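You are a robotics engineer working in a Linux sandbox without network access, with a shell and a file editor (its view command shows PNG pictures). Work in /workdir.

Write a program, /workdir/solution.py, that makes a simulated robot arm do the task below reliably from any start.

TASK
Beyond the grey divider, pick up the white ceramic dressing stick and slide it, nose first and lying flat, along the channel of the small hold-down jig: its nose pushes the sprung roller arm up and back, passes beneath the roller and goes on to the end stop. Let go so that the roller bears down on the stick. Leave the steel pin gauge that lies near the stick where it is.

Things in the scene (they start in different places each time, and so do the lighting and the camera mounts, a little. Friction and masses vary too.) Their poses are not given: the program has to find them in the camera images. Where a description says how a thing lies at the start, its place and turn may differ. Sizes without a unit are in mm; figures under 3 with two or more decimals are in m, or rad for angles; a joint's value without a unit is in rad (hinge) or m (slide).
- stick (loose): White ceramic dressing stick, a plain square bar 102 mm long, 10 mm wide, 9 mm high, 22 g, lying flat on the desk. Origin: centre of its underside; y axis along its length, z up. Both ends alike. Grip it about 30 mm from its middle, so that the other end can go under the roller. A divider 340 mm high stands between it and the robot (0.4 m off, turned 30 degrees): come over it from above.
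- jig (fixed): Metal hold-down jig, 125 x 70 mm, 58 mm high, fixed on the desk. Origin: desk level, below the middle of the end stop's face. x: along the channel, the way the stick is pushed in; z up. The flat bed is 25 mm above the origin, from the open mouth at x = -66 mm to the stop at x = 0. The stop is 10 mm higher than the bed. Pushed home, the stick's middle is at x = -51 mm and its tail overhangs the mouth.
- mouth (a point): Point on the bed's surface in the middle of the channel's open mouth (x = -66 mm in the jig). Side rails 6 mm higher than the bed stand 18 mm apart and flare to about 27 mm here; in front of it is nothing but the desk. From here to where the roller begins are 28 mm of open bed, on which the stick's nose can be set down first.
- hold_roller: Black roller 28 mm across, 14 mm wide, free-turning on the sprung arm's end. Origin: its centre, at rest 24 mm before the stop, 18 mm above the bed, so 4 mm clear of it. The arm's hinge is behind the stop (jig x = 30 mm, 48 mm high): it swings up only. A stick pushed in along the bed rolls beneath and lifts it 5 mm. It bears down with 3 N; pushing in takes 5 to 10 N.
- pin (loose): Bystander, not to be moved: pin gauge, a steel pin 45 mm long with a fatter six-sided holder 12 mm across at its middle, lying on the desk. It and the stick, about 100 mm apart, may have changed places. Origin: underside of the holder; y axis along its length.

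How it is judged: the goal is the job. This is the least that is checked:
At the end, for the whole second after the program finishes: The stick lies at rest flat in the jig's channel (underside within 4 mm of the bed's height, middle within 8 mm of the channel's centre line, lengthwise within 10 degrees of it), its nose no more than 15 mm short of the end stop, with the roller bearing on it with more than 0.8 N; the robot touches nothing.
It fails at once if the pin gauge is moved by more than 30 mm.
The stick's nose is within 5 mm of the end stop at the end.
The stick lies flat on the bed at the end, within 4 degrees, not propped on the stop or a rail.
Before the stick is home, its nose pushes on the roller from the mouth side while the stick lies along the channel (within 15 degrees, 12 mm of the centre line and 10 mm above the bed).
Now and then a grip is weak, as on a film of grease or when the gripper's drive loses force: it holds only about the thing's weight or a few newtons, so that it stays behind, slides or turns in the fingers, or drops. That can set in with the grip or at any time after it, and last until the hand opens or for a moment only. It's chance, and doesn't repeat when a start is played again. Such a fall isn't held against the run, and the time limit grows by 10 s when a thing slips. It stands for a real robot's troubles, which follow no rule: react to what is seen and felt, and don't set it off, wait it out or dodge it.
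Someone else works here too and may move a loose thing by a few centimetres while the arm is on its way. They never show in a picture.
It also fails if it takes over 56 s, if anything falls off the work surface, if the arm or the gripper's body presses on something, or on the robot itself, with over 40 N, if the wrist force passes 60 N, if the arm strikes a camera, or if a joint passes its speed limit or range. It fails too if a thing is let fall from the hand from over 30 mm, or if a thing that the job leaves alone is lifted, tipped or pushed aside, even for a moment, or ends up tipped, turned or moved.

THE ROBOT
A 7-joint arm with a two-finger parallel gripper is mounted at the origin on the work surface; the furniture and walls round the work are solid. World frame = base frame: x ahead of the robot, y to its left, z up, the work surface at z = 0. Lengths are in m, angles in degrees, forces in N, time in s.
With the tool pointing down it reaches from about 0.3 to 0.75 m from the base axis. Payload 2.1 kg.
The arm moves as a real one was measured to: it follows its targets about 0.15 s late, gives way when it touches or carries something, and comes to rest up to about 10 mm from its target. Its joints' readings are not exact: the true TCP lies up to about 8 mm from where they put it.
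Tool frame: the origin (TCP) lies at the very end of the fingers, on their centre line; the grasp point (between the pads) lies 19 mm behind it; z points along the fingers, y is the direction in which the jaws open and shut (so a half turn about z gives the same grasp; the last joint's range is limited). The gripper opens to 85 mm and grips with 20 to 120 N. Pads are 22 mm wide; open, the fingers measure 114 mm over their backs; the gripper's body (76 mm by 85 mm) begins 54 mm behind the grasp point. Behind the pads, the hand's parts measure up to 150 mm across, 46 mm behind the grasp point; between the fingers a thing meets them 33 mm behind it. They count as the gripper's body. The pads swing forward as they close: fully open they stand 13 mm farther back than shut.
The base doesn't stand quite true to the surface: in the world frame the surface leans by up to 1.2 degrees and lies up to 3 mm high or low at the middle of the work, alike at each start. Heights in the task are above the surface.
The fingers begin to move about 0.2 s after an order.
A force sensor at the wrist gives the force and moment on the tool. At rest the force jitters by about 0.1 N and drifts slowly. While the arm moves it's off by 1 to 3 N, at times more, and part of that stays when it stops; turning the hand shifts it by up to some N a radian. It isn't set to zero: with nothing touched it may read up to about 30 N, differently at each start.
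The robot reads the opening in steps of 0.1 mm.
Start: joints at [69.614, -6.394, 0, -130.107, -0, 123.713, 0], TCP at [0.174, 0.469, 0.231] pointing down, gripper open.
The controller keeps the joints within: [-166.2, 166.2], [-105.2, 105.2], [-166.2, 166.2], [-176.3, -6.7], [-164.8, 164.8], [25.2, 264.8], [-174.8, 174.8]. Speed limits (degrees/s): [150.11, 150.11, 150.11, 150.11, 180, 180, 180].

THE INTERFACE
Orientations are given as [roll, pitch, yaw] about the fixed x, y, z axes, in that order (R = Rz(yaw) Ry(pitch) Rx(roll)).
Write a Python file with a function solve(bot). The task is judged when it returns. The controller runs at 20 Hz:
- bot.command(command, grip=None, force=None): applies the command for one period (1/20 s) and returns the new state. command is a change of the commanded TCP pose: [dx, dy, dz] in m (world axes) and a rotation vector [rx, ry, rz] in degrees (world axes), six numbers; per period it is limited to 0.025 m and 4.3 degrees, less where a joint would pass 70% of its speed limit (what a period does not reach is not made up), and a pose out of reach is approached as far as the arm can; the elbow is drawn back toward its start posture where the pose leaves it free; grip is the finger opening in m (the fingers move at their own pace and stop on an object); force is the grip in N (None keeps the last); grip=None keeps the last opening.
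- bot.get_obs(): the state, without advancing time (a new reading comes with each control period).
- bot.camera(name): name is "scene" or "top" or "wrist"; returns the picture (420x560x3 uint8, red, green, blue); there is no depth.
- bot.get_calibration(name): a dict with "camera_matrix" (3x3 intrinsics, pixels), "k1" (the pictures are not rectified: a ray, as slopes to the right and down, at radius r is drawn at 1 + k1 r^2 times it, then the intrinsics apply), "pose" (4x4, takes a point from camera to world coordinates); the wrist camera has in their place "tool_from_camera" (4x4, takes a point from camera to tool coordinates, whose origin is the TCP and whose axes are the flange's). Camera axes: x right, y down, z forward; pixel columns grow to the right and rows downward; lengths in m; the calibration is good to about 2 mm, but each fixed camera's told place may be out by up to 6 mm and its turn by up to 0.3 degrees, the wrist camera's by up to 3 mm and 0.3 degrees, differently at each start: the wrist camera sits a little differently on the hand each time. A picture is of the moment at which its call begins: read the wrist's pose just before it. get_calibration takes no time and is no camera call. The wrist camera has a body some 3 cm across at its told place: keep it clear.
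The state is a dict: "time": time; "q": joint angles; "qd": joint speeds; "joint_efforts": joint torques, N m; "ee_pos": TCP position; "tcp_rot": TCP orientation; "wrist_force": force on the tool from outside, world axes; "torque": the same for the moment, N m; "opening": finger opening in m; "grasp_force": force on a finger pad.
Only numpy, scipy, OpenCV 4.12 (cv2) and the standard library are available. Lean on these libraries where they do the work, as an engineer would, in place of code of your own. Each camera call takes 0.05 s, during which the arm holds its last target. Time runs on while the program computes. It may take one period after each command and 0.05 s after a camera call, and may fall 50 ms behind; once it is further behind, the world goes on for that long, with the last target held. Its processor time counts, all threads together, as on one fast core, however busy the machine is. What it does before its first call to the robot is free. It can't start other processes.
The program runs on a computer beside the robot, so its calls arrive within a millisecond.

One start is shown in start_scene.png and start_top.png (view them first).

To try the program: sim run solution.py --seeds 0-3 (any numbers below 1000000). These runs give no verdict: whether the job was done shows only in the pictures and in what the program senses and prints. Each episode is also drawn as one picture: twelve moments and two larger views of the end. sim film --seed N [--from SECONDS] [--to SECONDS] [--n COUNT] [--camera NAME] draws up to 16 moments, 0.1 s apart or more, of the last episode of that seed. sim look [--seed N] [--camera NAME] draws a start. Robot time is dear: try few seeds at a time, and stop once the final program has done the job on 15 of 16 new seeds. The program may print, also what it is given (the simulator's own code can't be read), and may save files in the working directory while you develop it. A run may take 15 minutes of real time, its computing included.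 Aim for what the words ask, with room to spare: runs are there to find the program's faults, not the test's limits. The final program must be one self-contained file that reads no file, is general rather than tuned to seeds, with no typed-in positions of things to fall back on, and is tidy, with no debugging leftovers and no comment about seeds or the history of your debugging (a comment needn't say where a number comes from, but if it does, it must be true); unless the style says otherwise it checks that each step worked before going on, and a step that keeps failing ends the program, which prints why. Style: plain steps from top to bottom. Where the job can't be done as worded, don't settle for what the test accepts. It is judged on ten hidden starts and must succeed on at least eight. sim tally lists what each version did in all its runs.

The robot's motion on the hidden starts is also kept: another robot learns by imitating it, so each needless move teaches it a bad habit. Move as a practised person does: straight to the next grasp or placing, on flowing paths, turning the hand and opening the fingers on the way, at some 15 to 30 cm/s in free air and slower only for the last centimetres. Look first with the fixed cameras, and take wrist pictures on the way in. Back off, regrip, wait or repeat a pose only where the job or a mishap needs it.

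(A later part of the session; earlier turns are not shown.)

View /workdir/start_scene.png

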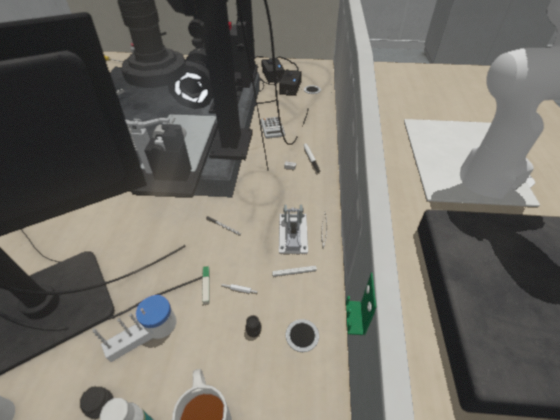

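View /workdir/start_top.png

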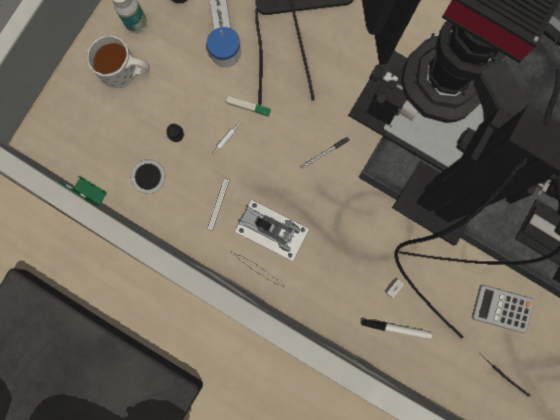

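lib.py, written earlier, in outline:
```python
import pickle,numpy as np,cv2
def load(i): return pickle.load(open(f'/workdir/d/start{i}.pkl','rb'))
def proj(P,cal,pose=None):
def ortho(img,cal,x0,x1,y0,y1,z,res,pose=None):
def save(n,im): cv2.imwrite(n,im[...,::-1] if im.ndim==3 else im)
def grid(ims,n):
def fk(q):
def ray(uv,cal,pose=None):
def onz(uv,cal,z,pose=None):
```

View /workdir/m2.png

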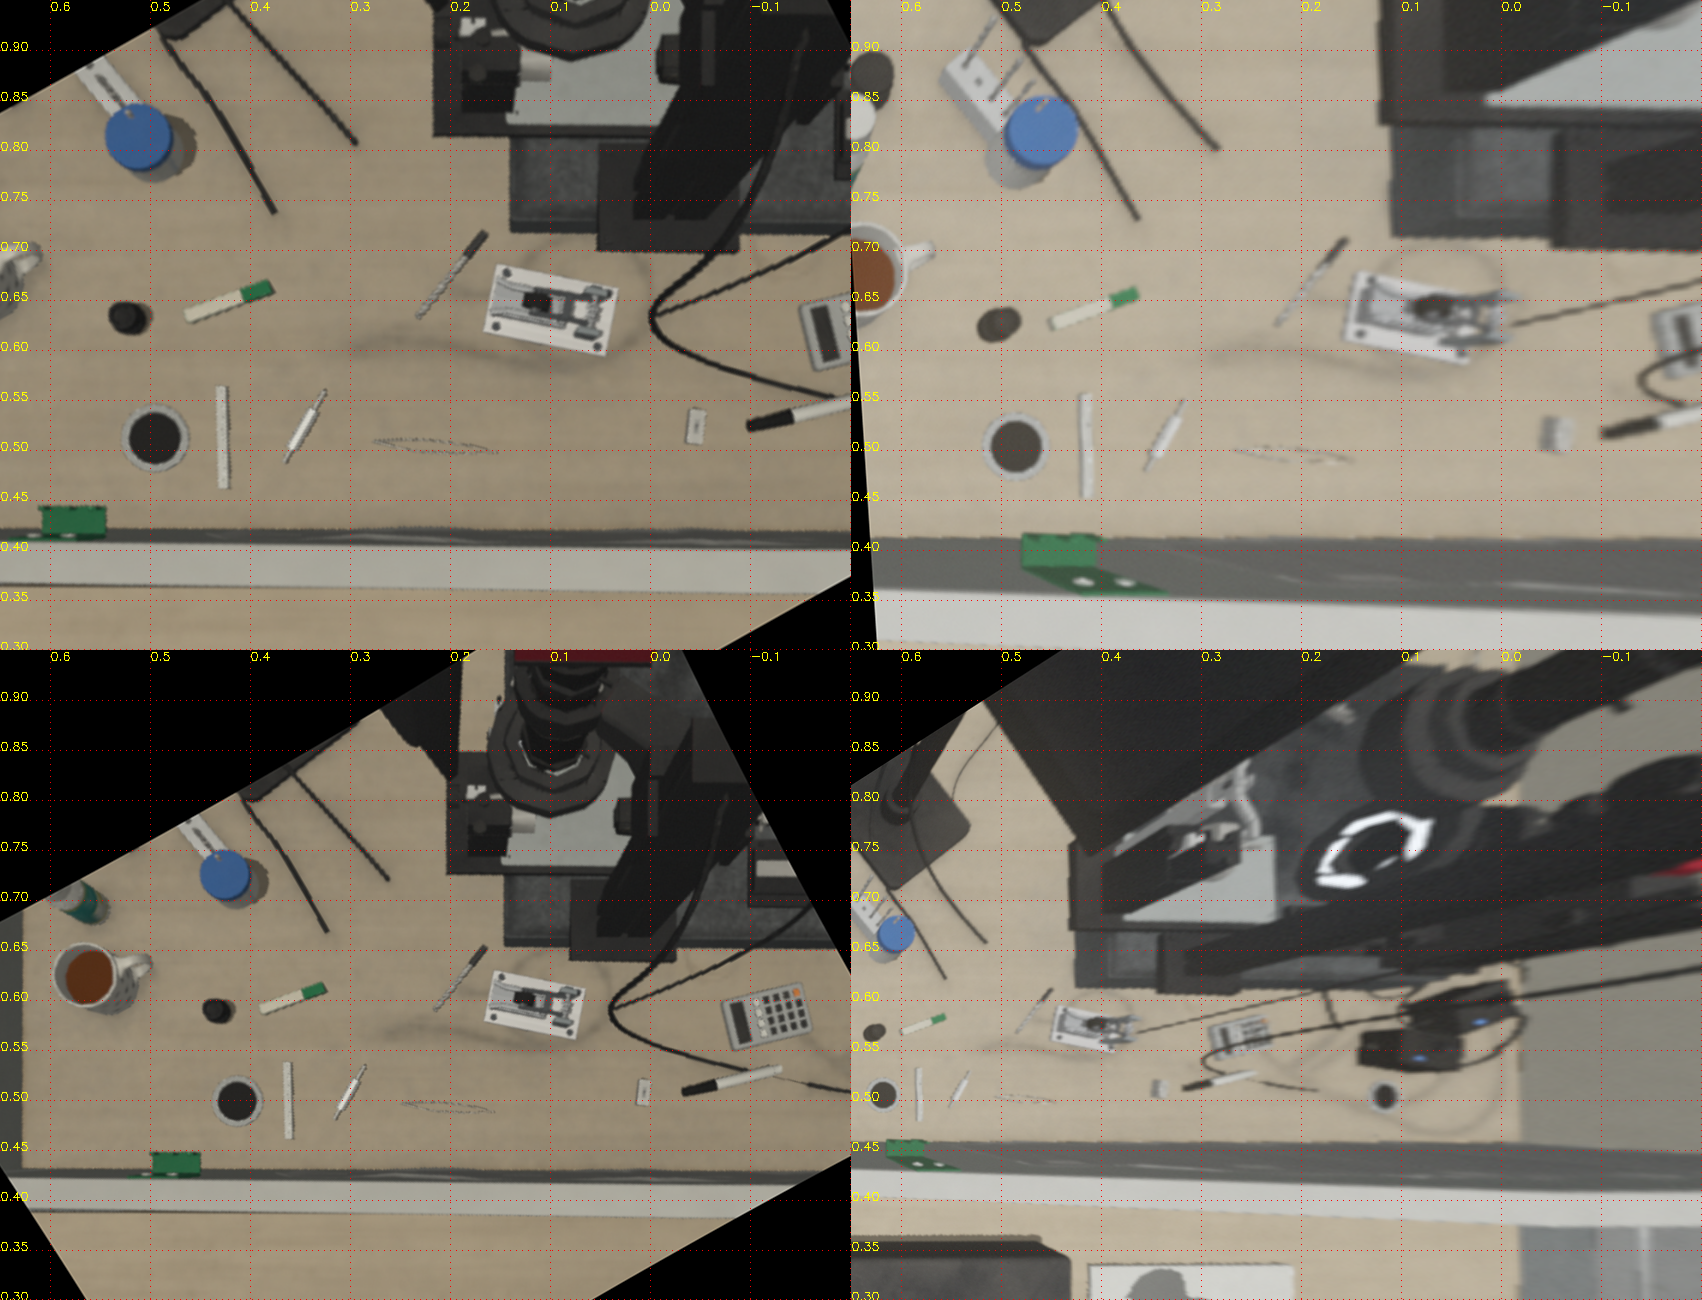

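```bash
cd /workdir; cat > probe.py <<'E'
import pickle, numpy as np, time, os
from scipy.spatial.transform import Rotation as Ro
N=np.array([np.cos(np.radians(-30)),np.sin(np.radians(-30)),0]); A=np.array([-N[1],N[0],0]); Z=np.array([0,0,1.])
def solve(bot):
    np.set_printoptions(precision=3,suppress=True,linewidth=200)
    o=bot.get_obs(); log=[]; pics=[]
    S={'p':o['ee_pos'].copy(),'R':Ro.from_euler('xyz',o['tcp_rot'],degrees=True)}
    def go(p,R,T,stop=None,grip=None):
        p0,R0=S['p'],S['R']; rv=(R*R0.inv()).as_rotvec(); n=int(T*20)
        for i in range(1,n+1):
            s=i/n
            if stop is None: s=s*s*(3-2*s)
            pp=p0+(p-p0)*s; RR=Ro.from_rotvec(rv*s)*R0
            o=bot.command(np.r_[pp-S['p'],(RR*S['R'].inv()).as_rotvec(degrees=True)],grip=grip)
            S['p'],S['R']=pp,RR; log.append((pp,RR.as_matrix(),o))
            if stop and stop(o,i): return
    def snap():
        go(S['p'],S['R'],.5)
        d={'obs':bot.get_obs()}
        for n in('wrist','top','scene'): d[n]=bot.camera(n); d['cal_'+n]=bot.get_calibration(n)
        pics.append(d); print('snap',d['obs']['time'],d['obs']['ee_pos']-S['p'],d['obs']['q'])
    def ori(yaw,lean=0): return Ro.from_euler('xyz',[180,lean,yaw],degrees=True)
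    go(N*.25+A*.42+Z*.42,ori(20),2.5)
    go(N*.57+A*.3+Z*.42,ori(60),2.5); snap()
    go(N*.60+A*.2+Z*.2,ori(60),2); snap()
    go(N*.60+A*.2+Z*.11,ori(60),1.5); snap()
    go(N*.54+A*.425+Z*.17,ori(-30),2.5); snap()
    h=[]
    def stop(o,i):
        h.append(o['joint_efforts'])
        if i%4==0: print(o['ee_pos'],o['ee_pos']-S['p'],o['joint_efforts'],o['wrist_force'])
        return i>16 and np.abs(h[-1]-h[-10]).max()>4
    go(N*.54+A*.425+Z*.02,ori(-30),7,stop); snap()
    pickle.dump((log,pics),open('d/probe.pkl','wb'))
E
sim run probe.py --seeds 0; ls -t pics | head -3
```

```text
seed 0: ran (18.7 s)
  peaks (forces smoothed over 0.04 s; joint_speed as a share of its limit): {'wrist_N': 0.69, 'joint_speed': 0.36}
  printed:
    snap 5.5 [ 0.     0.    -0.002] [  9.493  16.844 -14.511 -73.246   3.784  90.504 -63.754]
    snap 8.15 [-0.003  0.004 -0.   ] [  -4.401   17.747   -7.817 -103.453    3.436  119.911  -72.776]
    snap 10.3 [-0.004  0.003  0.001] [  -7.914   24.169   -3.872 -107.724    2.732  130.706  -72.773]
    snap 13.45 [-0.001 -0.001 -0.   ] [ 12.532  28.054  -5.154 -92.632   2.647 121.466  35.652]
    [0.679 0.097 0.169] [-0.001 -0.001  0.004] [ -0.856 -44.853  -0.509  23.755   0.761   1.797   0.379] [  5.179   4.013 -11.795]
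    [0.678 0.097 0.165] [-0.002 -0.001  0.003] [ -1.116 -45.723  -0.223  23.991   0.622   2.232   0.349] [  5.334   4.631 -11.728]
    [0.677 0.097 0.16 ] [-0.004 -0.001  0.003] [ -1.56  -45.836  -0.352  23.879   0.461   2.493   0.378] [  5.473   4.523 -12.166]
    [0.676 0.098 0.157] [-0.005 -0.     0.004] [ -1.455 -45.773  -0.21   23.618   0.333   2.748   0.405] [  5.672   4.048 -12.186]
    [0.675 0.098 0.153] [-0.006 -0.     0.004] [ -1.392 -45.911  -0.113  23.528   0.193   3.001   0.376] [  5.451   4.545 -12.164]
    [0.673 0.098 0.148] [-0.007 -0.     0.004] [ -1.442 -46.019  -0.082  23.393   0.105   3.288   0.361] [  5.437   4.391 -12.025]
    [0.673 0.098 0.145] [-0.007  0.     0.005] [ -1.417 -46.035   0.017  23.129   0.001   3.344   0.391] [  5.286   4.266 -12.291]
    [0.673 0.098 0.14 ] [-0.007  0.     0.005] [ -1.429 -46.226   0.028  22.891  -0.087   3.359   0.374] [  5.444   4.245 -12.178]
    [0.674 0.099 0.136] [-0.006  0.001  0.005] [ -1.419 -46.383   0.09   22.672  -0.164   3.327   0.368] [  5.437   4.28  -12.063]
    [0.674 0.099 0.132] [-0.006  0.001  0.005] [ -1.434 -46.473   0.176  22.404  -0.154   3.345   0.359] [  5.698   4.103 -12.137]
    [0.674 0.099 0.128] [-0.006  0.001  0.005] [ -1.449 -46.566   0.158  22.399  -0.149   3.337   0.374] [  5.539   4.623 -12.257]
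    [0.674 0.099 0.123] [-0.006  0.001  0.005] [ -1.422 -46.654   0.243  22.312  -0.188   3.345   0.393] [  5.415   4.48  -11.959]
    [0.674 0.099 0.119] [-0.006  0.001  0.005] [ -1.474 -46.652   0.318  22.251  -0.172   3.358   0.367] [  5.453   4.211 -12.442]
    [0.674 0.099 0.115] [-0.006  0.001  0.005] [ -1.449 -46.769   0.327  22.21   -0.221   3.316   0.381] [  5.04    4.133 -12.083]
    [0.674 0.099 0.114] [-0.006  0.001  0.009] [ -1.46  -44.134   0.223  20.582  -0.301   3.34    0.375] [  5.457   4.359 -12.194]
    snap 17.25 [-0.006  0.002  0.011] [  9.879  32.761  -1.989 -93.152   2.212 124.564  36.415]
seed 0 drawn, picture: /workdir/pics/film_25_0.png
1 run
film_25_0.png
look_8.png
look_7.png
```

View /workdir/pics/film_25_0.png

```bash
cd /workdir; python3 -c "
from lib import *
np.set_printoptions(precision=3,suppress=True)
log,pics=pickle.load(open('d/probe.pkl','rb'))
save('m.png',grid([p[n] for p in pics[1:] for n in ('wrist','top','scene')],3))
for T in fk(pics[-1]['obs']['q']): print(T[:3,3]@N,T[:3,3]@A,T[2,3], 'y',T[:3,1]@N,T[:3,1]@A,'z',T[:3,2]@N,T[:3,2]@A,T[2,2])
"
```

View /workdir/m.png

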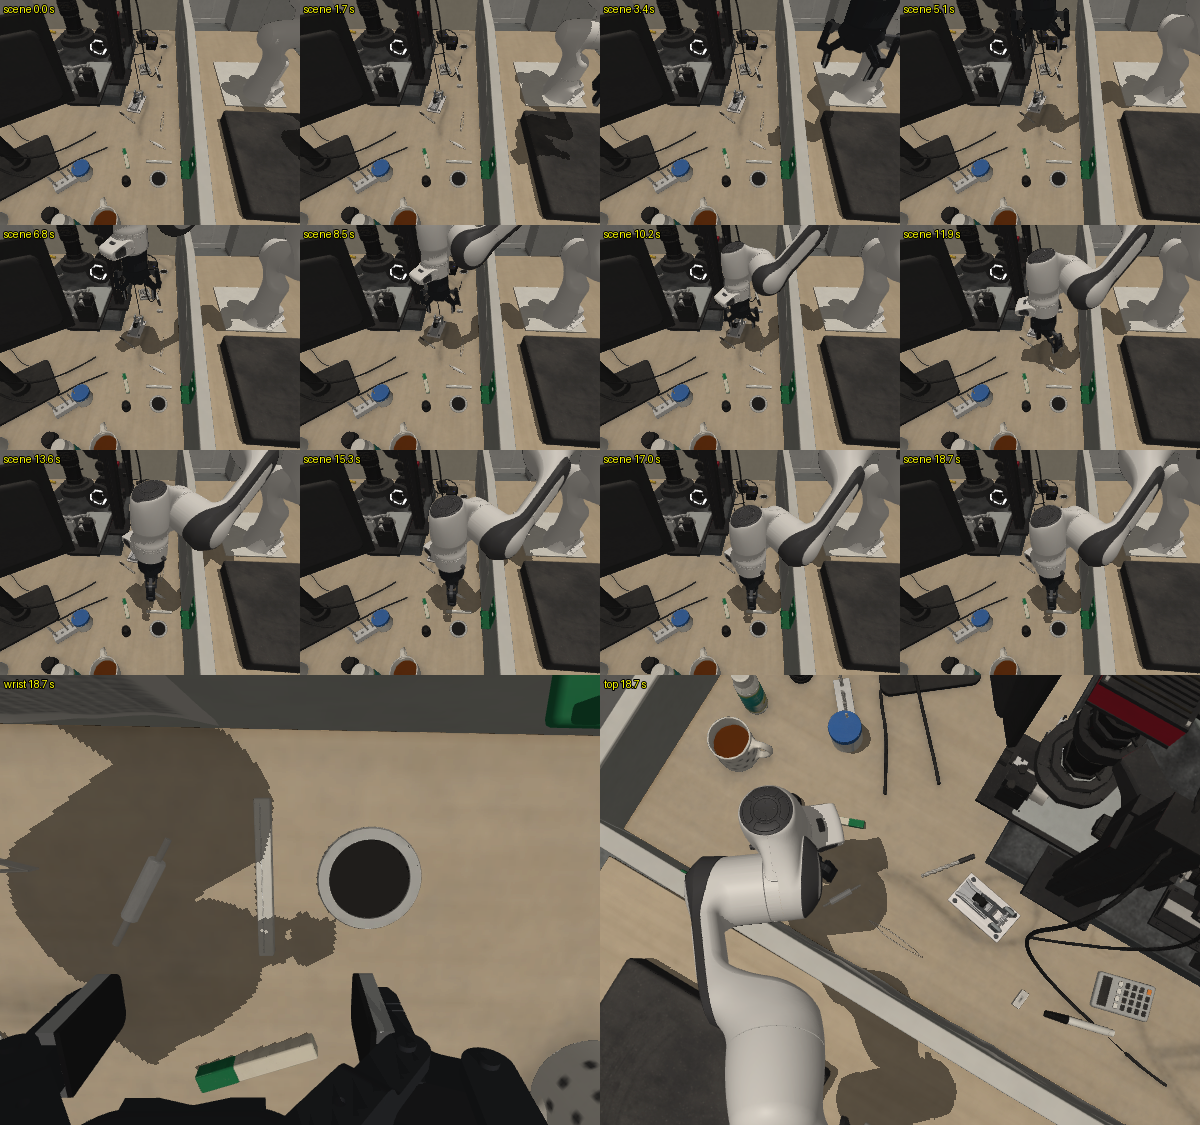

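```text
0.0 0.0 0.333 y -0.6411694610498564 0.7673993238314957 z 0.0 0.0 1.0
0.0 0.0 0.333 y -0.415268672100165 -0.3469609399080168 z -0.6411694610498564 0.7673993238314957 6.123233995736766e-17
0.13122490038365212 0.10963965701093333 0.5987351522283522 y -0.6183869199886551 0.7856493623243538 z 0.41526867210016494 0.34696093990801685 0.840934026039089
0.18626851132399375 0.15189811764169028 0.5541181890891259 y 0.6433545656526264 0.4923730215011553 z 0.6183869199886551 -0.7856493623243538 0.01878022008073446
0.47055081840612367 0.37187371773779954 0.39582556373210515 y -0.6005059370277167 0.7995226606151941 z 0.6433545656526264 0.49237302150115525 -0.5862283774705411
0.47055081840612367 0.37187371773779954 0.39582556373210515 y 0.026043189664254167 0.003937393925761803 z 0.6005059370277167 -0.7995226606151941 -0.012495389440310565
0.5408800733128463 0.4247285434932542 0.3937851474447357 y 0.008823333697670022 -0.9999541960679923 z -0.02604318966425413 -0.003937393925761852 -0.9996530644184436
```

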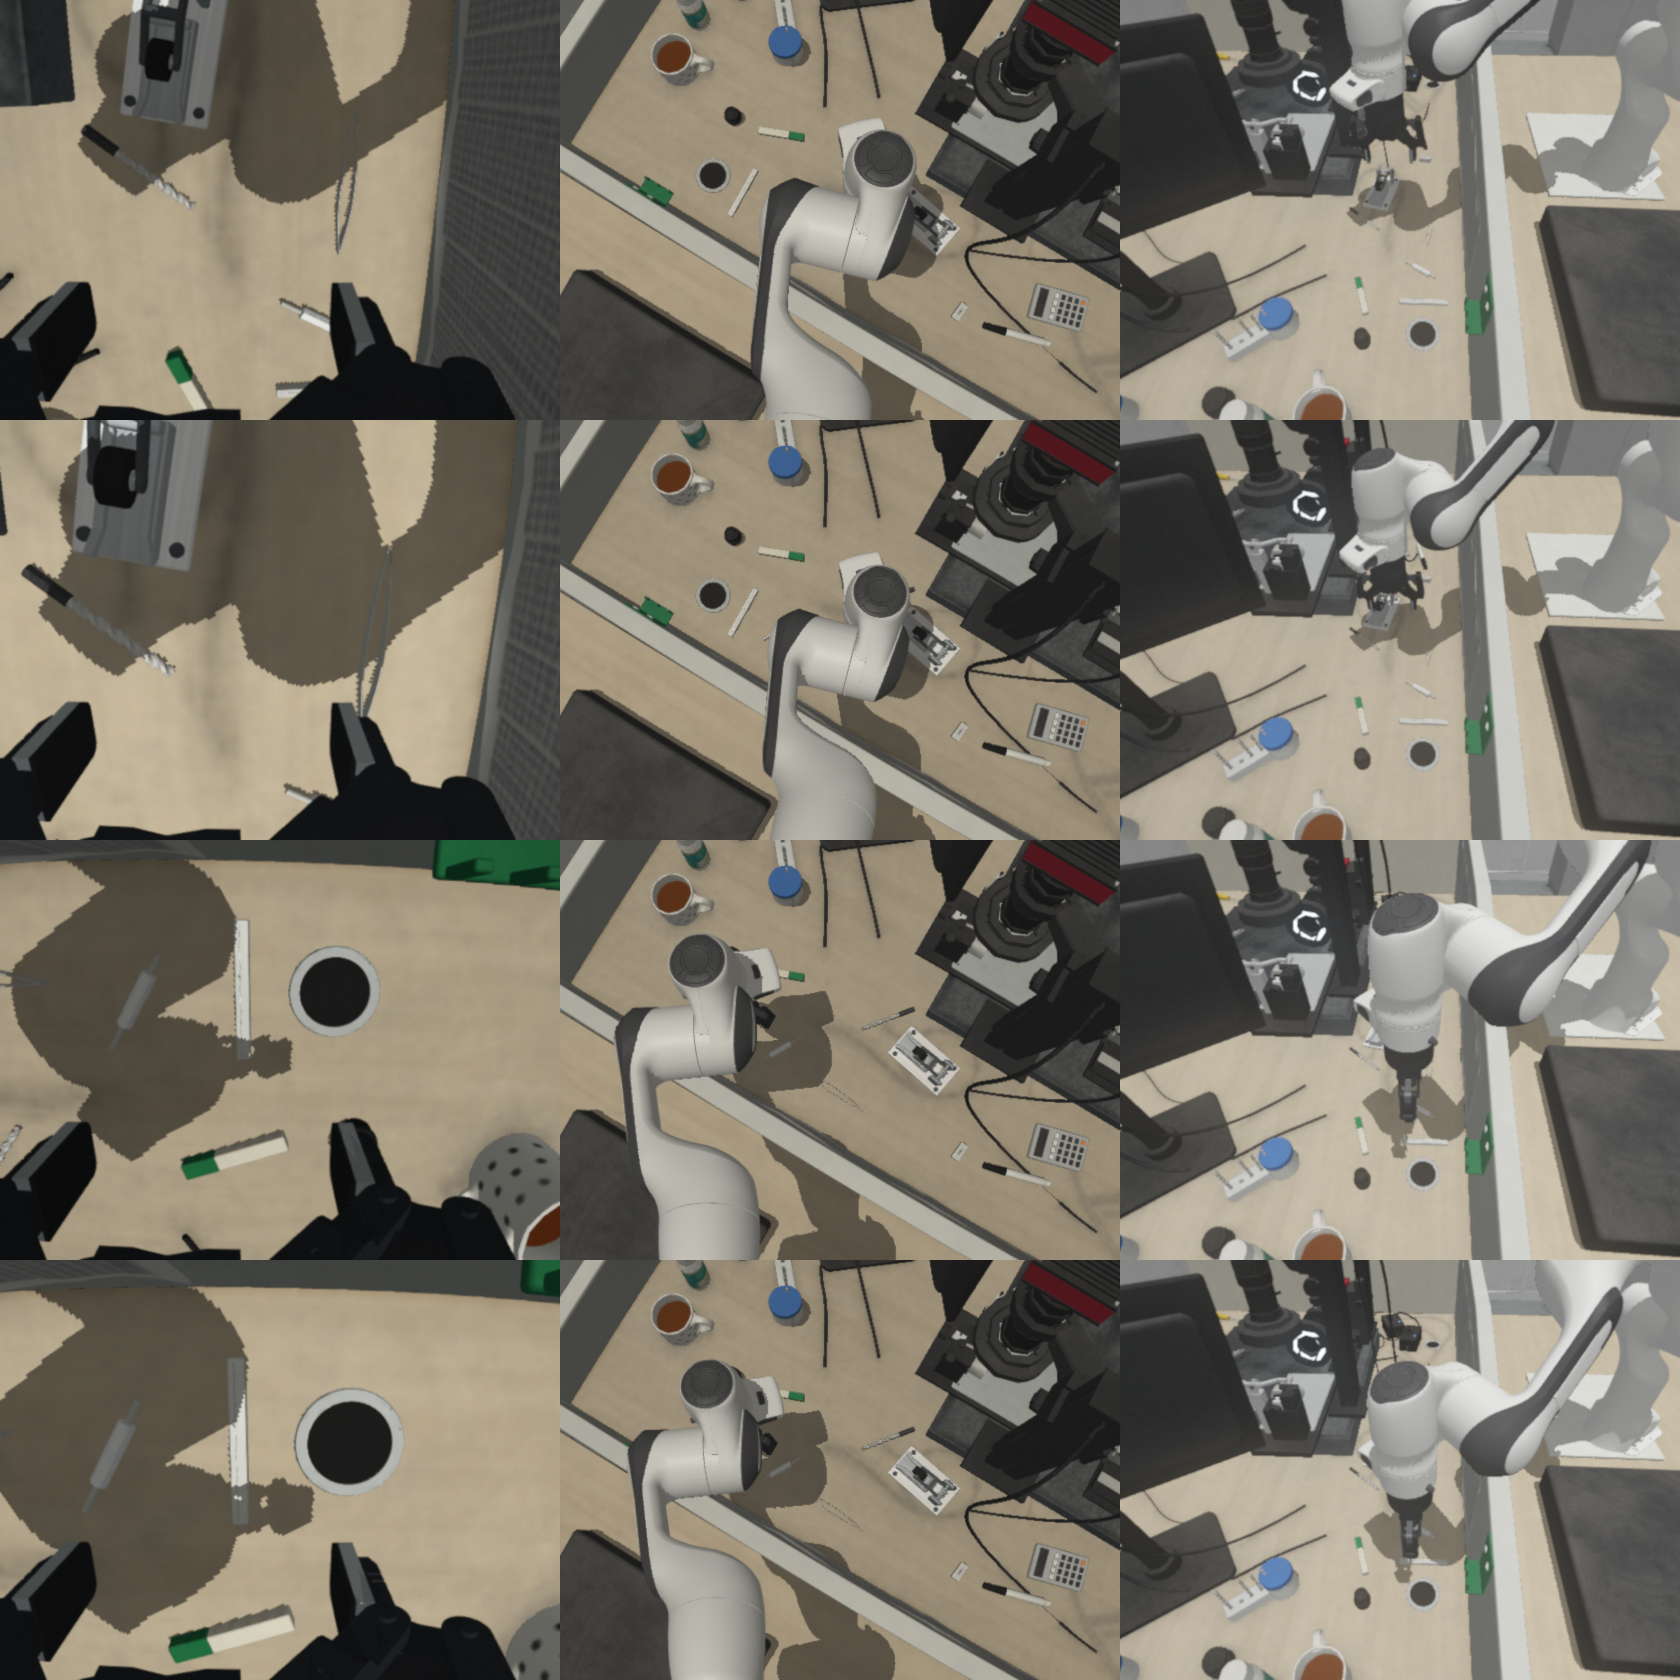

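```bash
cd /workdir; cat >> lib.py <<'E'
from scipy.spatial.transform import Rotation as Ro
Z=np.array([0,0,1.])
Q0=np.array([69.614,-6.394,0,-130.107,0,123.713,0])
LO=np.array([-166.2,-105.2,-166.2,-176.3,-164.8,25.2,-174.8]);HI=np.array([166.2,105.2,166.2,-6.7,164.8,264.8,174.8])
def tcp(q):
    F=fk(q);T=F[-1];p=T[:3,3]+T[:3,2]*.2804
    J=np.array([np.r_[np.cross(f[:3,2],p-f[:3,3]),f[:3,2]] for f in F]).T
    return p,T[:3,:3],J,F
E
python3 -c "
from lib import *
np.set_printoptions(precision=3,suppress=True,linewidth=200)
log,pics=pickle.load(open('d/probe.pkl','rb'))
Q=np.array([l[2]['q'] for l in log])
for i in range(4,len(Q)-4,8):
    p,R,J,F=tcp(Q[i]); n=np.linalg.svd(J)[2][-1]; n*=np.sign(n[2])
    print(i,Q[i].round(1),n,'null v %.3f'%(n@(Q[i+4]-Q[i-4])/8),'pull %.1f'%(n@(Q0-Q[i])), 'e3 %.1f'%(-n[2]*Q[i,2]))
"
```

```text
4 [  69.6   -6.4   -0.1 -130.2    0.   123.7    0. ] [-0.709  0.     0.695  0.     0.094 -0.    -0.071] null v -0.025 pull 0.1 e3 0.1
12 [  67.6   -8.4   -2.1 -130.2   -0.   122.1    0.1] [-0.709  0.004  0.689 -0.     0.119  0.    -0.091] null v 0.061 pull 0.0 e3 1.4
20 [  63.2  -13.7   -5.1 -130.    -0.4  117.     2. ] [-0.71   0.015  0.666 -0.     0.179  0.001 -0.141] null v 0.120 pull -0.7 e3 3.4
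28 [  57.2  -17.1   -8.4 -126.6   -1.7  110.6    4.8] [-0.716  0.031  0.644 -0.001  0.207  0.006 -0.17 ] null v 0.213 pull -1.9 e3 5.4
36 [  51.   -17.6  -11.1 -120.6   -2.4  104.7    7.3] [-0.727  0.043  0.631 -0.002  0.205  0.009 -0.172] null v 0.284 pull -4.0 e3 7.0
44 [  46.   -16.4  -12.5 -114.5   -2.5  100.3    9.3] [-0.735  0.046  0.63  -0.002  0.19   0.008 -0.159] null v 0.319 pull -6.8 e3 7.9
52 [  43.4  -14.2  -12.6 -110.6   -2.5   98.    10.3] [-0.737  0.04   0.639 -0.002  0.166  0.007 -0.137] null v 0.164 pull -8.9 e3 8.0
60 [  40.6  -13.5  -12.4 -109.8   -2.5   97.9    7.1] [-0.737  0.037  0.643 -0.002  0.158  0.007 -0.13 ] null v 0.493 pull -11.6 e3 7.9
68 [  36.   -10.9  -14.5 -107.1   -2.5   97.9   -5.9] [-0.735  0.036  0.656 -0.001  0.132  0.006 -0.105] null v 0.411 pull -15.1 e3 9.5
76 [  30.7   -5.6  -17.6 -101.6   -2.5   97.9  -23.4] [-0.725  0.022  0.682 -0.001  0.072  0.003 -0.054] null v 0.471 pull -17.3 e3 12.0
84 [ 24.    2.1 -19.3 -93.   -0.2  96.8 -41.5] [-0.698 -0.009  0.715  0.    -0.028 -0.     0.02 ] null v 0.506 pull -17.2 e3 13.8
92 [ 17.2  10.4 -19.4 -82.7   2.6  94.2 -56.1] [-0.647 -0.041  0.742 -0.001 -0.143  0.005  0.089] null v 0.348 pull -13.3 e3 14.4
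100 [ 12.   16.1 -17.3 -74.8   3.8  91.4 -63.3] [-0.603 -0.053  0.755 -0.003 -0.218  0.01   0.124] null v 0.447 pull -11.3 e3 13.1
108 [  9.7  16.8 -14.8 -73.3   3.8  90.5 -63.8] [-0.597 -0.046  0.758 -0.003 -0.226  0.011  0.126] null v 0.394 pull -14.0 e3 11.2
116 [  7.8  17.  -12.8 -73.4   3.8  90.5 -63.8] [-0.598 -0.04   0.758 -0.003 -0.226  0.011  0.126] null v 0.251 pull -16.9 e3 9.7
124 [  5.3  17.  -11.8 -79.5   3.8  94.5 -65.3] [-0.61  -0.038  0.749 -0.003 -0.22   0.011  0.13 ] null v 0.253 pull -19.7 e3 8.9
132 [  2.6  16.9 -11.2 -89.1   3.6 103.6 -67.9] [-0.626 -0.037  0.735 -0.003 -0.22   0.01   0.136] null v 0.256 pull -22.6 e3 8.2
140 [ -0.4  16.9 -10.5 -98.    3.6 112.8 -70.7] [-0.638 -0.035  0.72  -0.003 -0.228  0.011  0.146] null v 0.270 pull -25.0 e3 7.5
148 [  -2.8   17.5   -9.4 -102.9    3.6  118.8  -72.5] [-0.641 -0.032  0.709 -0.003 -0.245  0.011  0.159] null v 0.235 pull -26.4 e3 6.7
156 [  -4.    17.7   -8.2 -103.5    3.6  119.9  -72.8] [-0.64  -0.029  0.707 -0.003 -0.25   0.011  0.162] null v 0.234 pull -27.9 e3 5.8
164 [  -5.    17.7   -7.1 -103.5    3.2  120.   -72.8] [-0.641 -0.025  0.707 -0.003 -0.25   0.01   0.162] null v 0.123 pull -29.5 e3 5.0
172 [  -5.9   18.9   -6.2 -105.1    3.1  122.6  -72.8] [-0.637 -0.023  0.7   -0.003 -0.27   0.01   0.175] null v 0.146 pull -29.5 e3 4.3
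180 [  -6.6   21.5   -5.3 -106.7    3.1  126.9  -72.8] [-0.626 -0.022  0.683 -0.003 -0.314  0.011  0.203] null v 0.125 pull -27.7 e3 3.6
188 [  -7.3   23.8   -4.6 -107.7    3.   130.1  -72.8] [-0.615 -0.021  0.667 -0.003 -0.352  0.012  0.228] null v 0.101 pull -26.0 e3 3.0
196 [  -7.8   24.2   -4.  -107.7    2.8  130.7  -72.8] [-0.613 -0.018  0.664 -0.003 -0.359  0.011  0.232] null v 0.104 pull -26.3 e3 2.7
204 [  -8.1   24.2   -3.6 -107.7    2.6  130.7  -72.7] [-0.613 -0.016  0.664 -0.003 -0.359  0.011  0.232] null v 0.145 pull -27.0 e3 2.4
212 [  -7.    24.2   -2.6 -107.3    2.6  130.8  -63.5] [-0.613 -0.012  0.665 -0.003 -0.359  0.011  0.232] null v 0.241 pull -29.2 e3 1.8
220 [  -2.8   24.2   -2.7 -105.9    2.6  130.8  -43.2] [-0.61  -0.012  0.667 -0.003 -0.361  0.01   0.23 ] null v 0.280 pull -31.1 e3 1.8
228 [   2.7   24.2   -3.5 -103.3    2.6  128.6  -17.8] [-0.608 -0.016  0.675 -0.003 -0.354  0.01   0.223] null v 0.197 pull -32.9 e3 2.4
236 [  7.9  24.9  -4.5 -99.7   2.6 125.7   7.2] [-0.601 -0.02   0.682 -0.003 -0.355  0.011  0.219] null v 0.202 pull -33.9 e3 3.1
244 [ 11.5  26.8  -5.1 -95.2   2.6 123.   26.5] [-0.586 -0.024  0.686 -0.003 -0.37   0.011  0.222] null v 0.199 pull -34.5 e3 3.5
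252 [ 12.5  28.   -5.1 -92.8   2.6 121.6  35. ] [-0.577 -0.025  0.687 -0.003 -0.38   0.011  0.223] null v 0.070 pull -35.2 e3 3.5
260 [ 12.5  28.1  -5.2 -92.6   2.6 121.5  35.7] [-0.576 -0.025  0.687 -0.003 -0.38   0.011  0.224] null v 0.005 pull -35.3 e3 3.5
268 [ 12.5  28.6  -5.1 -92.6   2.6 121.5  35.8] [-0.574 -0.025  0.685 -0.003 -0.386  0.011  0.227] null v 0.016 pull -35.3 e3 3.5
276 [ 12.2  29.2  -4.7 -92.6   2.6 121.5  35.9] [-0.572 -0.024  0.683 -0.003 -0.392  0.012  0.23 ] null v 0.086 pull -35.8 e3 3.2
284 [ 11.7  29.9  -4.2 -92.6   2.6 121.5  36. ] [-0.569 -0.021  0.68  -0.003 -0.398  0.012  0.234] null v 0.076 pull -36.5 e3 2.8
292 [ 11.3  30.7  -3.7 -92.6   2.6 122.1  36. ] [-0.566 -0.019  0.676 -0.003 -0.407  0.012  0.239] null v 0.067 pull -37.1 e3 2.5
300 [ 11.   31.4  -3.3 -92.6   2.5 122.8  36.1] [-0.562 -0.018  0.671 -0.003 -0.417  0.012  0.244] null v 0.066 pull -37.7 e3 2.2
308 [ 10.7  32.1  -3.  -92.9   2.3 123.7  36.2] [-0.559 -0.016  0.666 -0.003 -0.426  0.011  0.25 ] null v 0.056 pull -38.3 e3 2.0
316 [ 10.4  32.7  -2.6 -93.1   2.2 124.5  36.3] [-0.556 -0.014  0.661 -0.003 -0.434  0.01   0.254] null v 0.057 pull -38.8 e3 1.7
324 [ 10.1  32.7  -2.2 -93.2   2.2 124.6  36.4] [-0.556 -0.012  0.661 -0.003 -0.434  0.01   0.255] null v 0.053 pull -39.4 e3 1.5
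```

```bash
cd /workdir; cat >> lib.py <<'E'
def cyl(c,ax,r,n=16):
    ax=np.array(ax,float);u=np.cross(ax,[.3,.5,.8]);u/=np.linalg.norm(u);v=np.cross(ax,u)
    t=np.linspace(0,2*np.pi,n,endpoint=False)[:,None]
    return np.array(c)+r*(np.cos(t)*u+np.sin(t)*v)
HULL={
 3:np.vstack([cyl((0,0,z),(0,0,1),.06) for z in(-.055,.11)]+[cyl((-.0825,y,0),(0,1,0),.057) for y in(.08,.125)]),
 4:np.vstack([cyl((0,0,z),(0,0,1),.057) for z in(-.26,-.21)]+[cyl((0,y,0),(0,1,0),r) for y,r in((.035,.048),(.11,.048),(.128,.035))]+[np.array([[.03,.11,-.19],[-.03,.11,-.19]])]),
 5:np.vstack([cyl((0,0,z),(0,0,1),r) for z,r in((-.04,.048),(.035,.048),(.056,.03))]+[cyl((.088,y,0),(0,1,0),.045) for y in(-.052,.082)]),
 6:np.vstack([cyl((0,0,z),(0,0,1),.045) for z in(.05,.21)]),
}
def gap(P):
    # signed separation of convex hull of P from the divider's section (n .385-.417, z<.345)
    n=P@N; z=P[:,2]; th=np.radians(np.arange(0,181,3))[:,None]
    cn=np.where(np.cos(th)>0,.417,.385)
    return ((n-cn)*np.cos(th)+(z-.345)*np.sin(th)).min(1).max()
def clear(q,all=False):
    F=fk(q); g=[gap(H@F[k][:3,:3].T+F[k][:3,3]) for k,H in HULL.items()]
    return g if all else min(g)
def ik(p,R,flip=False):
    # q3=0, analytic by fixed point
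    z=R[:,2]; o7=p-.2804*z
    x6=np.r_[o7[:2]/np.linalg.norm(o7[:2]),0]*(-1 if flip else 1)
    x6=x6-z*(x6@z);x6/=np.linalg.norm(x6)
    for it in range(60):
        w=o7-.088*x6; q1=np.arctan2(w[1],w[0]); r=np.hypot(w[0],w[1]); h=w[2]-.333; d=np.hypot(r,h)
        a,b=np.hypot(.316,.0825),np.hypot(.384,.0825)
        dd=min(d,a+b-1e-4)
        e=np.arctan2(h,r)+np.arccos((a*a+dd*dd-b*b)/(2*a*dd))
        fa=np.arctan2(h-a*np.sin(e),r-a*np.cos(e))-np.arctan2(.0825,.384)
        f=np.array([np.cos(fa)*np.cos(q1),np.cos(fa)*np.sin(q1),np.sin(fa)])
        xn=(f-z*(f@z))*(-1 if flip else 1); xn/=np.linalg.norm(xn)
        if np.linalg.norm(xn-x6)<1e-5:break
        x6=.5*x6+.5*xn;x6/=np.linalg.norm(x6)
    else: return None
    if d>a+b-.004: return None
    q2=np.pi/2-(e+np.arctan2(.0825,.316)); q4=-((np.pi/2-fa)-q2)
    q=np.degrees([q1,q2,0,q4,0,0,0]); 
    F=fk(q); z6=np.cross(x6,-z); l=F[4][:3,:3].T@z6
    q[4]=np.degrees(np.arctan2(l[0],-l[1])); F=fk(q); l=F[5][:3,:3].T@x6; q[5]=np.degrees(np.arctan2(l[1],l[0]))%360
    F=fk(q); l=F[6][:3,:3].T@R[:,0]; q[6]=np.degrees(np.arctan2(l[1],l[0]))
    return q
def ori(yaw,lean=0,roll=0):
    # yaw: direction of tool x (tail); lean>0: top of the tool toward +x; roll about the stick
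    return (Ro.from_euler('z',yaw,degrees=True)*Ro.from_euler('x',roll,degrees=True)*Ro.from_euler('y',lean,degrees=True)*Ro.from_euler('x',180,degrees=True)).as_matrix()
E
cat > s1.py <<'E'
from lib import *
np.set_printoptions(precision=3,suppress=True,linewidth=220)
log,pics=pickle.load(open('d/probe.pkl','rb'))
q=pics[-1]['obs']['q'];print(clear(q,True)); p,R,_,_=tcp(q); print(ik(p,R),q)
def show(p,yaw,flip,rolls=(0,)):
  for roll in rolls:
    s=''
    for t in range(-60,61,10):
        q=ik(p,ori(yaw,t,roll),flip)
        s+='    --    ' if q is None else '%4d%s%4d '%(clear(q)*1000,' ' if (q[:6]>LO[:6]).all() and (q[:6]<HI[:6]).all() else '*',q[4])
    print(int(flip),'%3d'%roll,s)
print('     ',''.join('%6d    '%t for t in range(-60,61,10)))
for n,a in((.54,.425),(.6,.39),(.67,.28),(.535,.21),(.57,.455)):
  for yaw in(-60,-30,0):
    print('stick',n,a,yaw)
    for f in(False,True): show(N*n+A*a+Z*.004,yaw,f)
for n,a in((.53,.08),(.53,.16),(.55,.32),(.64,.17),(.59,.2),(.64,.3)):
    print('jig',n,a)
    show(N*n+A*a+Z*.028,60,False,(0,15,30));show(N*n+A*a+Z*.028,60,True)
E
python3 s1.py
```

```text
[np.float64(0.18444990182755464), np.float64(0.00415663065126354), np.float64(0.0138451963190059), np.float64(0.07397636050593903)]
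[  8.207  32.744   0.    -93.158   0.906 124.587  37.181] [  9.879  32.761  -1.989 -93.152   2.212 124.564  36.415]
         -60       -50       -40       -30       -20       -10         0        10        20        30        40        50        60    
stick 0.54 0.425 -60
0   0  -79  -75  -62  -68  -65  -59  -73  -47  -51  -32  -61  -15  -85    0  -38   11   -8   20    0   26  -13   32     --        --    
1   0     --        --        --        --        --        --        --        --        --        --        --        --        --    
stick 0.54 0.425 -30
0   0  -98 -114  -82 -105  -72  -90  -91  -66  -56  -35  -55  -12  -85    0  -39    6  -12   11     --        --        --        --    
1   0  -98   72  -82   83  -59  108  -85  139  -44  161     --        --        --        --        --        --        --        --    
stick 0.54 0.425 0
0   0  -79*-164  -93 -160 -116 -140     --     -70  -15  -60   -3  -85    0  -50    1  -32    2     --        --        --        --    
1   0  -79   14  -63   15  -65   20  -74  158  -27* 174     --        --        --        --        --        --        --        --    
stick 0.6 0.39 -60
0   0  -73  -79  -91  -72  -55  -61  -64  -47  -87  -31  -83  -14  -41    0   -3   10    7   17  -18   24     --        --        --    
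1   0     --        --        --        --        --        --        --        --        --        --        --        --        --    
stick 0.6 0.39 -30
0   0  -65 -120 -101 -110  -84  -91  -70  -63  -77  -31  -86  -10  -41    0   -7    5  -19    9     --        --        --        --    
1   0  -39   65  -68   77 -112  109  -45  145     --        --        --        --        --        --        --        --        --    
stick 0.6 0.39 0
0   0 -106*-174  -90*-171     --        --     -83   -4  -75   -1  -41    0  -18    0     --        --        --        --        --    
1   0  -73    5  -96    6  -94    8  -14* 173  -12* 178     --        --        --        --        --        --        --        --    
stick 0.67 0.28 -60
0   0  -88  -91 -103  -82 -101  -69  -90  -51  -70  -31  -31  -13    9    0   26    8   -6   14     --        --        --        --    
1   0 -131  107 -111  120     --        --        --        --        --        --        --        --        --        --        --    
stick 0.67 0.28 -30
0   0  -83 -137  -70 -125  -79 -102  -88  -63  -74  -25  -29   -7    9    0   19    3     --        --        --        --        --    
1   0  -83   44  -88   52  -81   88   -6  150     --        --        --        --        --        --        --        --        --    
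stick 0.67 0.28 0
0   0  -48* 165  -20  158     --        --     -41   10  -15    2    9    0   13   -1     --        --        --        --        --    
1   0  -67  -13  -74  -15  -96  -23   26*-166  -27*-176     --        --        --        --        --        --        --        --    
stick 0.535 0.21 -60
0   0  -84  -98  -67  -95  -72  -87  -79  -73  -54  -50  -55  -21  -73    0  -23   11    7   17   26   21   30   25   17   28  -50   32 
1   0  -84   88  -67   94  -98  105  -78  125  -31  149   13* 167   21*-180   -2*-171     --        --        --        --        --    
stick 0.535 0.21 -30
0   0 -103 -144  -87 -141  -86 -132 -101 -107  -56  -58  -64  -13  -73    0  -27    4   10    7   28    8   21   10     --        --    
1   0 -103   36  -87   36  -64   39  -74   59  -48  154   12* 173   21* 180  -31*-176     --        --        --        --        --    
stick 0.535 0.21 0
0   0  -84* 165  -89  164 -101  158     --        --     -64    6  -73    0  -38   -1  -10   -2    6   -3    1   -4     --        --    
1   0  -84  -14  -68  -14  -59  -15  -91  -20  -32*-167   20*-177   21* 180  -36* 178     --        --        --        --        --    
stick 0.57 0.455 -60
0   0  -49  -73  -66  -65  -85  -56  -48  -43  -58  -29  -91  -13  -67    0  -27   10   -9   19  -25   25     --        --        --    
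1   0     --        --        --        --        --        --        --        --        --        --        --        --        --    
stick 0.57 0.455 -30
0   0  -68 -110  -68 -100  -95  -83  -67  -57  -50  -30  -85  -11  -67    0  -28    6     --        --        --        --        --    
1   0  -68   79  -52   94 -114  122  -72  148     --        --        --        --        --        --        --        --        --    
stick 0.57 0.455 0
0   0 -108 -162 -116 -155     --        --     -55  -11  -91   -2  -67    0  -39    1     --        --        --        --        --    
1   0  -49   16  -66   18  -95   28  -43* 165     --        --        --        --        --        --        --        --        --    
jig 0.53 0.08
0   0  -15   63   -4   60   -5   55  -12   48  -22   37  -37   20  -57    0  -78  -17  -88  -29  -91  -37  -92  -42  -93  -46  -94  -49 
0  15   -8   56    7   50   16   43   19   35   19   25   16   14    9    2   -6   -8  -25  -17  -43  -25  -62  -32  -79  -38  -97  -43 
0  30   -5   51   11   44   27   36   37   28   43   20   46   11   46    3   35   -4   17  -12   -6  -19  -33  -26  -59  -33  -71  -39 
1   0  -60 -122  -34 -127  -29 -133  -21 -142   10 -153   41*-166   50*-180   40* 167   21  157   -6  149  -38  143  -60  137     --    
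jig 0.53 0.16
0   0  -14   71   -3   67   -7   62  -16   53  -26   39  -43   20  -65    0  -80  -15  -90  -25  -92  -32  -93  -36  -93  -40  -94  -43 
0  15   -5   63    5   57   13   49   17   39   14   28   12   16    3    4  -11   -5  -26  -14  -44  -21  -66  -28  -86  -33 -101  -38 
0  30   -1   57   13   50   26   41   34   33   41   24   43   15   44    6   32   -1   13   -8  -13  -15  -42  -22  -64  -29  -77  -35 
1   0  -48 -115  -31 -121  -24 -129  -12 -139   21 -152   44*-166   43*-180   28* 169    2  160  -33  153     --        --        --    
jig 0.55 0.32
0   0  -12   85   -5   79   -7   69  -16   55  -32   36  -45   16  -60    0  -68  -11  -76  -18  -88  -24 -103  -28 -112  -33     --    
0  15   -2   76    6   67   13   56   12   44   14   31   15   18    7    7   -5   -1  -24   -8  -50  -15     --        --        --    
0  30   -1   69   11   60   21   49   27   39   33   29   31   20   26   12    4    4     --        --        --        --        --    
1   0  -52 -104  -13 -113   -4 -125   10 -140   22 -156   13*-169     --        --        --        --        --        --        --    
jig 0.64 0.17
0   0   10   68   25   62   31   54   34   44   28   31   22   15   15    0   -1  -12  -15  -22  -31  -30  -47  -35  -55  -41  -61  -46 
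0  15   12   61   25   53   38   44   46   34   52   24   54   13   51    3   40   -5   19  -13   -7  -21  -25  -28     --        --    
0  30    3   57   15   48   19   39   17   31    8   22  -12   14     --        --        --        --        --        --        --    
1   0     --        --        --        --        --        --        --        --        --        --        --        --        --    
jig 0.59 0.2
0   0    3   72   14   67   18   60   14   49    5   34   -5   17  -20    0  -35  -13  -46  -22  -56  -29  -70  -34  -88  -39  -88  -43 
0  15    8   65   22   57   32   48   38   38   39   26   40   15   36    4   24   -4    3  -12  -19  -20  -47  -26  -63  -33  -75  -40 
0  30    6   59   19   51   32   42   40   33   47   24   46   15   42    7   25    0   -3   -7     --        --        --        --    
1   0  -87 -116  -41 -123   -6 -132   14 -143   23 -156   15*-168  -12*-180     --        --        --        --        --        --    
jig 0.64 0.3
0   0    6   77   18   69   21   59   20   46   16   30   13   13    4    0  -11  -10  -28  -18  -51  -24     --        --        --    
0  15    8   69   18   59   29   49   35   37   39   26   38   15   30    6    5   -2     --        --        --        --        --    
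0  30    2   64   10   54    7   45   -7   35     --        --        --        --        --        --        --        --        --    
1   0     --        --        --        --        --        --        --        --        --        --        --        --        --
```

```bash
cd /workdir; cat >> lib.py <<'E'
def ik3(p,R,q,q3):
    q=q.copy()
    for tgt in np.linspace(q[2],q3,1+int(abs(q3-q[2])//10)+1)[1:]:
      q[2]=tgt
      for it in range(30):
        pp,RR,J,_=tcp(q); e=np.r_[p-pp,Ro.from_matrix(R@RR.T).as_rotvec()]
        if np.linalg.norm(e)<1e-4:break
        J=np.delete(J,2,1); dq=np.linalg.solve(J.T@J+1e-5*np.eye(6),J.T@e); dq*=min(1,.3/np.abs(dq).max())
        q[[0,1,3,4,5,6]]+=np.degrees(dq)
      else: return None
    return q
E
cat > s2.py <<'E'
from lib import *
np.set_printoptions(precision=3,suppress=True,linewidth=220)
log,pics=pickle.load(open('d/probe.pkl','rb'))
for l in log[-24::2]: print(l[0],l[2]['ee_pos'],l[2]['q'],l[2]['joint_efforts'])
def f(q): return '  --  ' if q is None else '%4d%s '%(clear(q)*1000,' ' if (q[:6]>LO[:6]).all() and (q[:6]<HI[:6]).all() else '*')
print('swivel',list(range(-90,91,15)))
for n,a,z in((.54,.425,.004),(.6,.39,.004),(.67,.28,.004),(.535,.21,.004),(.53,.16,.028),(.64,.17,.028),(.59,.2,.028)):
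    p=N*n+A*a+Z*z;R=ori(0);q=ik(p,R)
    print(n,a,''.join(f(ik3(p,R,q,s)) for s in range(-90,91,15)))
for n,a,z in((.54,.425,.004),(.48,.425,.004),(.57,.455,.004),(.6,.39,.004),(.67,.28,.004),(.535,.21,.004),(.475,.21,.004),(.53,.16,.028)):
    print(n,a,'rows: lean +n, cols: lean +a -50..20')
    for tn in range(0,51,10):
        s=''
        for ta in range(-50,21,10):
            v=N*tn+A*ta; R=Ro.from_rotvec(np.cross(Z,v),degrees=True).as_matrix()@ori(0)
            s+=f(ik(N*n+A*a+Z*z,R))
        print('%3d'%tn,s)
E
python3 s2.py
```

```text
[0.68  0.098 0.116] [0.674 0.099 0.121] [ 10.652  32.182  -2.922 -92.931   2.322 123.828  36.258] [ -1.418 -46.638   0.279  22.284  -0.167   3.325   0.416]
[0.68  0.098 0.114] [0.674 0.099 0.119] [ 10.591  32.341  -2.847 -93.003   2.286 124.058  36.283] [ -1.474 -46.652   0.318  22.251  -0.172   3.358   0.367]
[0.68  0.098 0.112] [0.674 0.099 0.117] [ 10.533  32.502  -2.775 -93.073   2.247 124.291  36.303] [ -1.469 -46.731   0.313  22.204  -0.157   3.341   0.389]
[0.68  0.098 0.11 ] [0.674 0.099 0.115] [ 10.477  32.665  -2.705 -93.138   2.215 124.52   36.322] [ -1.449 -46.769   0.327  22.21   -0.221   3.316   0.381]
[0.68  0.098 0.108] [0.674 0.099 0.114] [ 10.376  32.696  -2.59  -93.14    2.211 124.565  36.336] [ -1.432 -45.15    0.236  21.211  -0.247   3.314   0.36 ]
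[0.68  0.098 0.106] [0.674 0.099 0.114] [ 10.299  32.708  -2.491 -93.146   2.214 124.565  36.346] [ -1.46  -44.134   0.223  20.582  -0.301   3.34    0.375]
[0.68  0.098 0.104] [0.674 0.099 0.114] [ 10.209  32.724  -2.387 -93.149   2.214 124.567  36.358] [ -1.422 -43.077   0.153  19.914  -0.341   3.305   0.381]
[0.68  0.098 0.102] [0.674 0.1   0.114] [ 10.117  32.738  -2.272 -93.152   2.212 124.565  36.371] [ -1.463 -42.021   0.092  19.299  -0.369   3.319   0.37 ]
[0.68  0.098 0.102] [0.674 0.1   0.114] [ 10.032  32.747  -2.173 -93.154   2.212 124.563  36.385] [ -1.476 -41.917   0.062  19.212  -0.398   3.295   0.38 ]
[0.68  0.098 0.102] [0.674 0.1   0.114] [  9.969  32.754  -2.098 -93.152   2.213 124.564  36.396] [ -1.518 -41.928   0.064  19.22   -0.426   3.321   0.365]
[0.68  0.098 0.102] [0.674 0.1   0.114] [  9.928  32.756  -2.046 -93.155   2.213 124.565  36.404] [ -1.514 -41.961   0.088  19.24   -0.457   3.315   0.387]
[0.68  0.098 0.102] [0.674 0.1   0.113] [  9.895  32.76   -2.006 -93.153   2.211 124.566  36.41 ] [ -1.506 -41.981   0.1    19.26   -0.468   3.32    0.348]
swivel [-90, -75, -60, -45, -30, -15, 0, 15, 30, 45, 60, 75, 90]
0.54 0.425 -111  -101   -93   -89   -85   -85   -85   -83   -79   -73   -70   -77  -108  
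0.6 0.39 -113   -91   -72   -56   -47   -42   -41   -40   -38   -38   -41   -87  -118  
0.67 0.28  -99   -78   -46   -22    -7     1     9     8     4    -4   -45   -89  -122  
0.535 0.21 -122   -89   -71   -65   -62   -69   -73   -79   -82   -82   -82   -90  -100  
0.53 0.16  -96   -63   -49   -49   -50   -58   -65   -71   -76   -78   -80   -81   -95  
0.64 0.17  -94   -48   -14     3    13    15    15    13     7     1    -8   -37   -88  
0.59 0.2  -93   -56   -30   -19   -14   -18   -20   -24   -28   -30   -34   -47   -78  
0.54 0.425 rows: lean +n, cols: lean +a -50..20
  0  -31   -35   -49   -61   -75   -85   -91  -100  
 10  -20   -19   -24   -26   -29   -39   -52   -70  
 20  -14    -8    -4    -3    -4   -12   -34    --  
 30  -14    -8    -3    -2   -11    --    --    --  
 40  -33   -27   -33    --    --    --    --    --  
 50   --    --    --    --    --    --    --    --  
0.48 0.425 rows: lean +n, cols: lean +a -50..20
  0  -53   -62   -81   -73   -76   -64   -54   -46  
 10  -41   -45   -54   -63   -71   -82   -89   -91  
 20  -30   -27   -27   -30   -29   -39   -49   -66  
 30  -23   -16   -12   -11    -9   -16   -34    --  
 40  -23   -17   -12   -10   -17   -43    --    --  
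 50  -36   -27   -29   -47    --    --    --    --  
0.57 0.455 rows: lean +n, cols: lean +a -50..20
  0  -27   -31   -39   -45   -54   -67   -76   -94  
 10  -18   -16   -16   -17   -17   -28   -50    --  
 20  -18   -10    -6    -6   -12    --    --    --  
 30  -20   -19   -20    --    --    --    --    --  
 40  -90    --    --    --    --    --    --    --  
 50   --    --    --    --    --    --    --    --  
0.6 0.39 rows: lean +n, cols: lean +a -50..20
  0   -9    -9   -15   -23   -28   -41   -52   -70  
 10   -5     2     2     3     2    -7   -25    --  
 20   -3     2     7     8     3   -19    --    --  
 30  -27   -19   -24    --    --    --    --    --  
 40   --    --    --    --    --    --    --    --  
 50   --    --    --    --    --    --    --    --  
0.67 0.28 rows: lean +n, cols: lean +a -50..20
  0    8    16    18    18    16     9    -8   -30  
 10   10    20    24    27    27    19     0    --  
 20  -27   -12    -8   -14    --    --    --    --  
 30   --    --    --    --    --    --    --    --  
 40   --    --    --    --    --    --    --    --  
 50   --    --    --    --    --    --    --    --  
0.535 0.21 rows: lean +n, cols: lean +a -50..20
  0  -15   -13   -21   -36   -53   -73   -87   -94  
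 10   -1     0     0    -7   -14   -27   -41   -52  
 20    4    12    16    15    15    10    -1   -17  
 30    6    17    24    30    30    28    19     1  
 40    0    12    20    25    25    21     3   -34  
 50  -53   -39   -32   -34   -51    --    --    --  
0.475 0.21 rows: lean +n, cols: lean +a -50..20
  0  -45   -56   -66   -79   -77   -82   -71   -59  
 10  -26   -26   -33   -46   -57   -74   -87   -86  
 20  -13   -10   -11   -15   -18   -28   -40   -55  
 30   -5     2     6     8     6     4    -5   -22  
 40   -3     6    14    19    20    19     9    -3  
 50   -5     2     9    15    15    11     0   -21  
0.53 0.16 rows: lean +n, cols: lean +a -50..20
  0   -3    -7   -16   -26   -43   -65   -80   -90  
 10    5    10    10     3    -3   -17   -31   -44  
 20   15    25    28    29    26    21     8    -6  
 30   17    30    38    42    44    44    34    16  
 40   11    24    34    41    43    42    32    17  
 50  -28   -12    -1     1    -4   -20    --    --
```

```bash
cd /workdir; cat > mkprobe.py <<'E'
from lib import *
out=[]
def R_(tn,ta,yaw): return Ro.from_rotvec(np.cross(Z,N*tn+A*ta),degrees=True).as_matrix()@ori(yaw)
for n,a,tn,ta in((.46,.44,35,0),(.50,.44,20,0),(.46,.44,30,-20),(.52,.46,25,-5),(.55,.40,10,-20),(.50,.30,0,-40),(.45,.25,25,0),(.53,.25,0,-25),(.57,.25,0,0)):
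    R=R_(tn,ta,-30)
    for z in np.arange(.15,-.03,-.001):
        q=ik(N*n+A*a+Z*z,R)
        if q is None or clear(q)<0:break
    print(n,a,tn,ta,'z %.3f'%z,q.round(0),np.round(clear(q,True),3))
    out.append((N*n+A*a+Z*z,R))
pickle.dump(out,open('d/plan.pkl','wb'))
E
python3 mkprobe.py
```

```text
0.46 0.44 35 0 z 0.037 [  5.  58.   0. -63.  19.  90.  30.] [ 0.052 -0.001  0.081  0.047]
0.5 0.44 20 0 z 0.050 [  7.  48.   0. -75.  12. 107.  32.] [ 0.102 -0.     0.047  0.065]
0.46 0.44 30 -20 z 0.039 [  2.  44.   0. -90.  35. 112.  12.] [ 0.105 -0.     0.053  0.038]
0.52 0.46 25 -5 z 0.030 [  5.  59.   0. -59.  18. 100.  29.] [ 0.044 -0.     0.091  0.092]
0.55 0.4 10 -20 z 0.037 [ -0.  39.   0. -97.  31. 133.   7.] [ 0.124 -0.001  0.043  0.101]
0.5 0.3 0 -40 z 0.150 [ -10.   10.    0. -129.   61.  136.  -28.] [ 0.256  0.036 -0.017  0.038]
0.45 0.25 25 0 z 0.061 [  -6.   27.    0. -110.   11.  114.   18.] [ 0.178 -0.     0.019  0.022]
0.53 0.25 0 -25 z 0.135 [ -12.   12.    0. -125.   38.  139.  -11.] [ 0.248  0.031 -0.001  0.068]
0.57 0.25 0 0 z 0.101 [  -6.   23.    0. -111.   -0.  134.   24.] [ 0.201 -0.     0.022  0.108]
```

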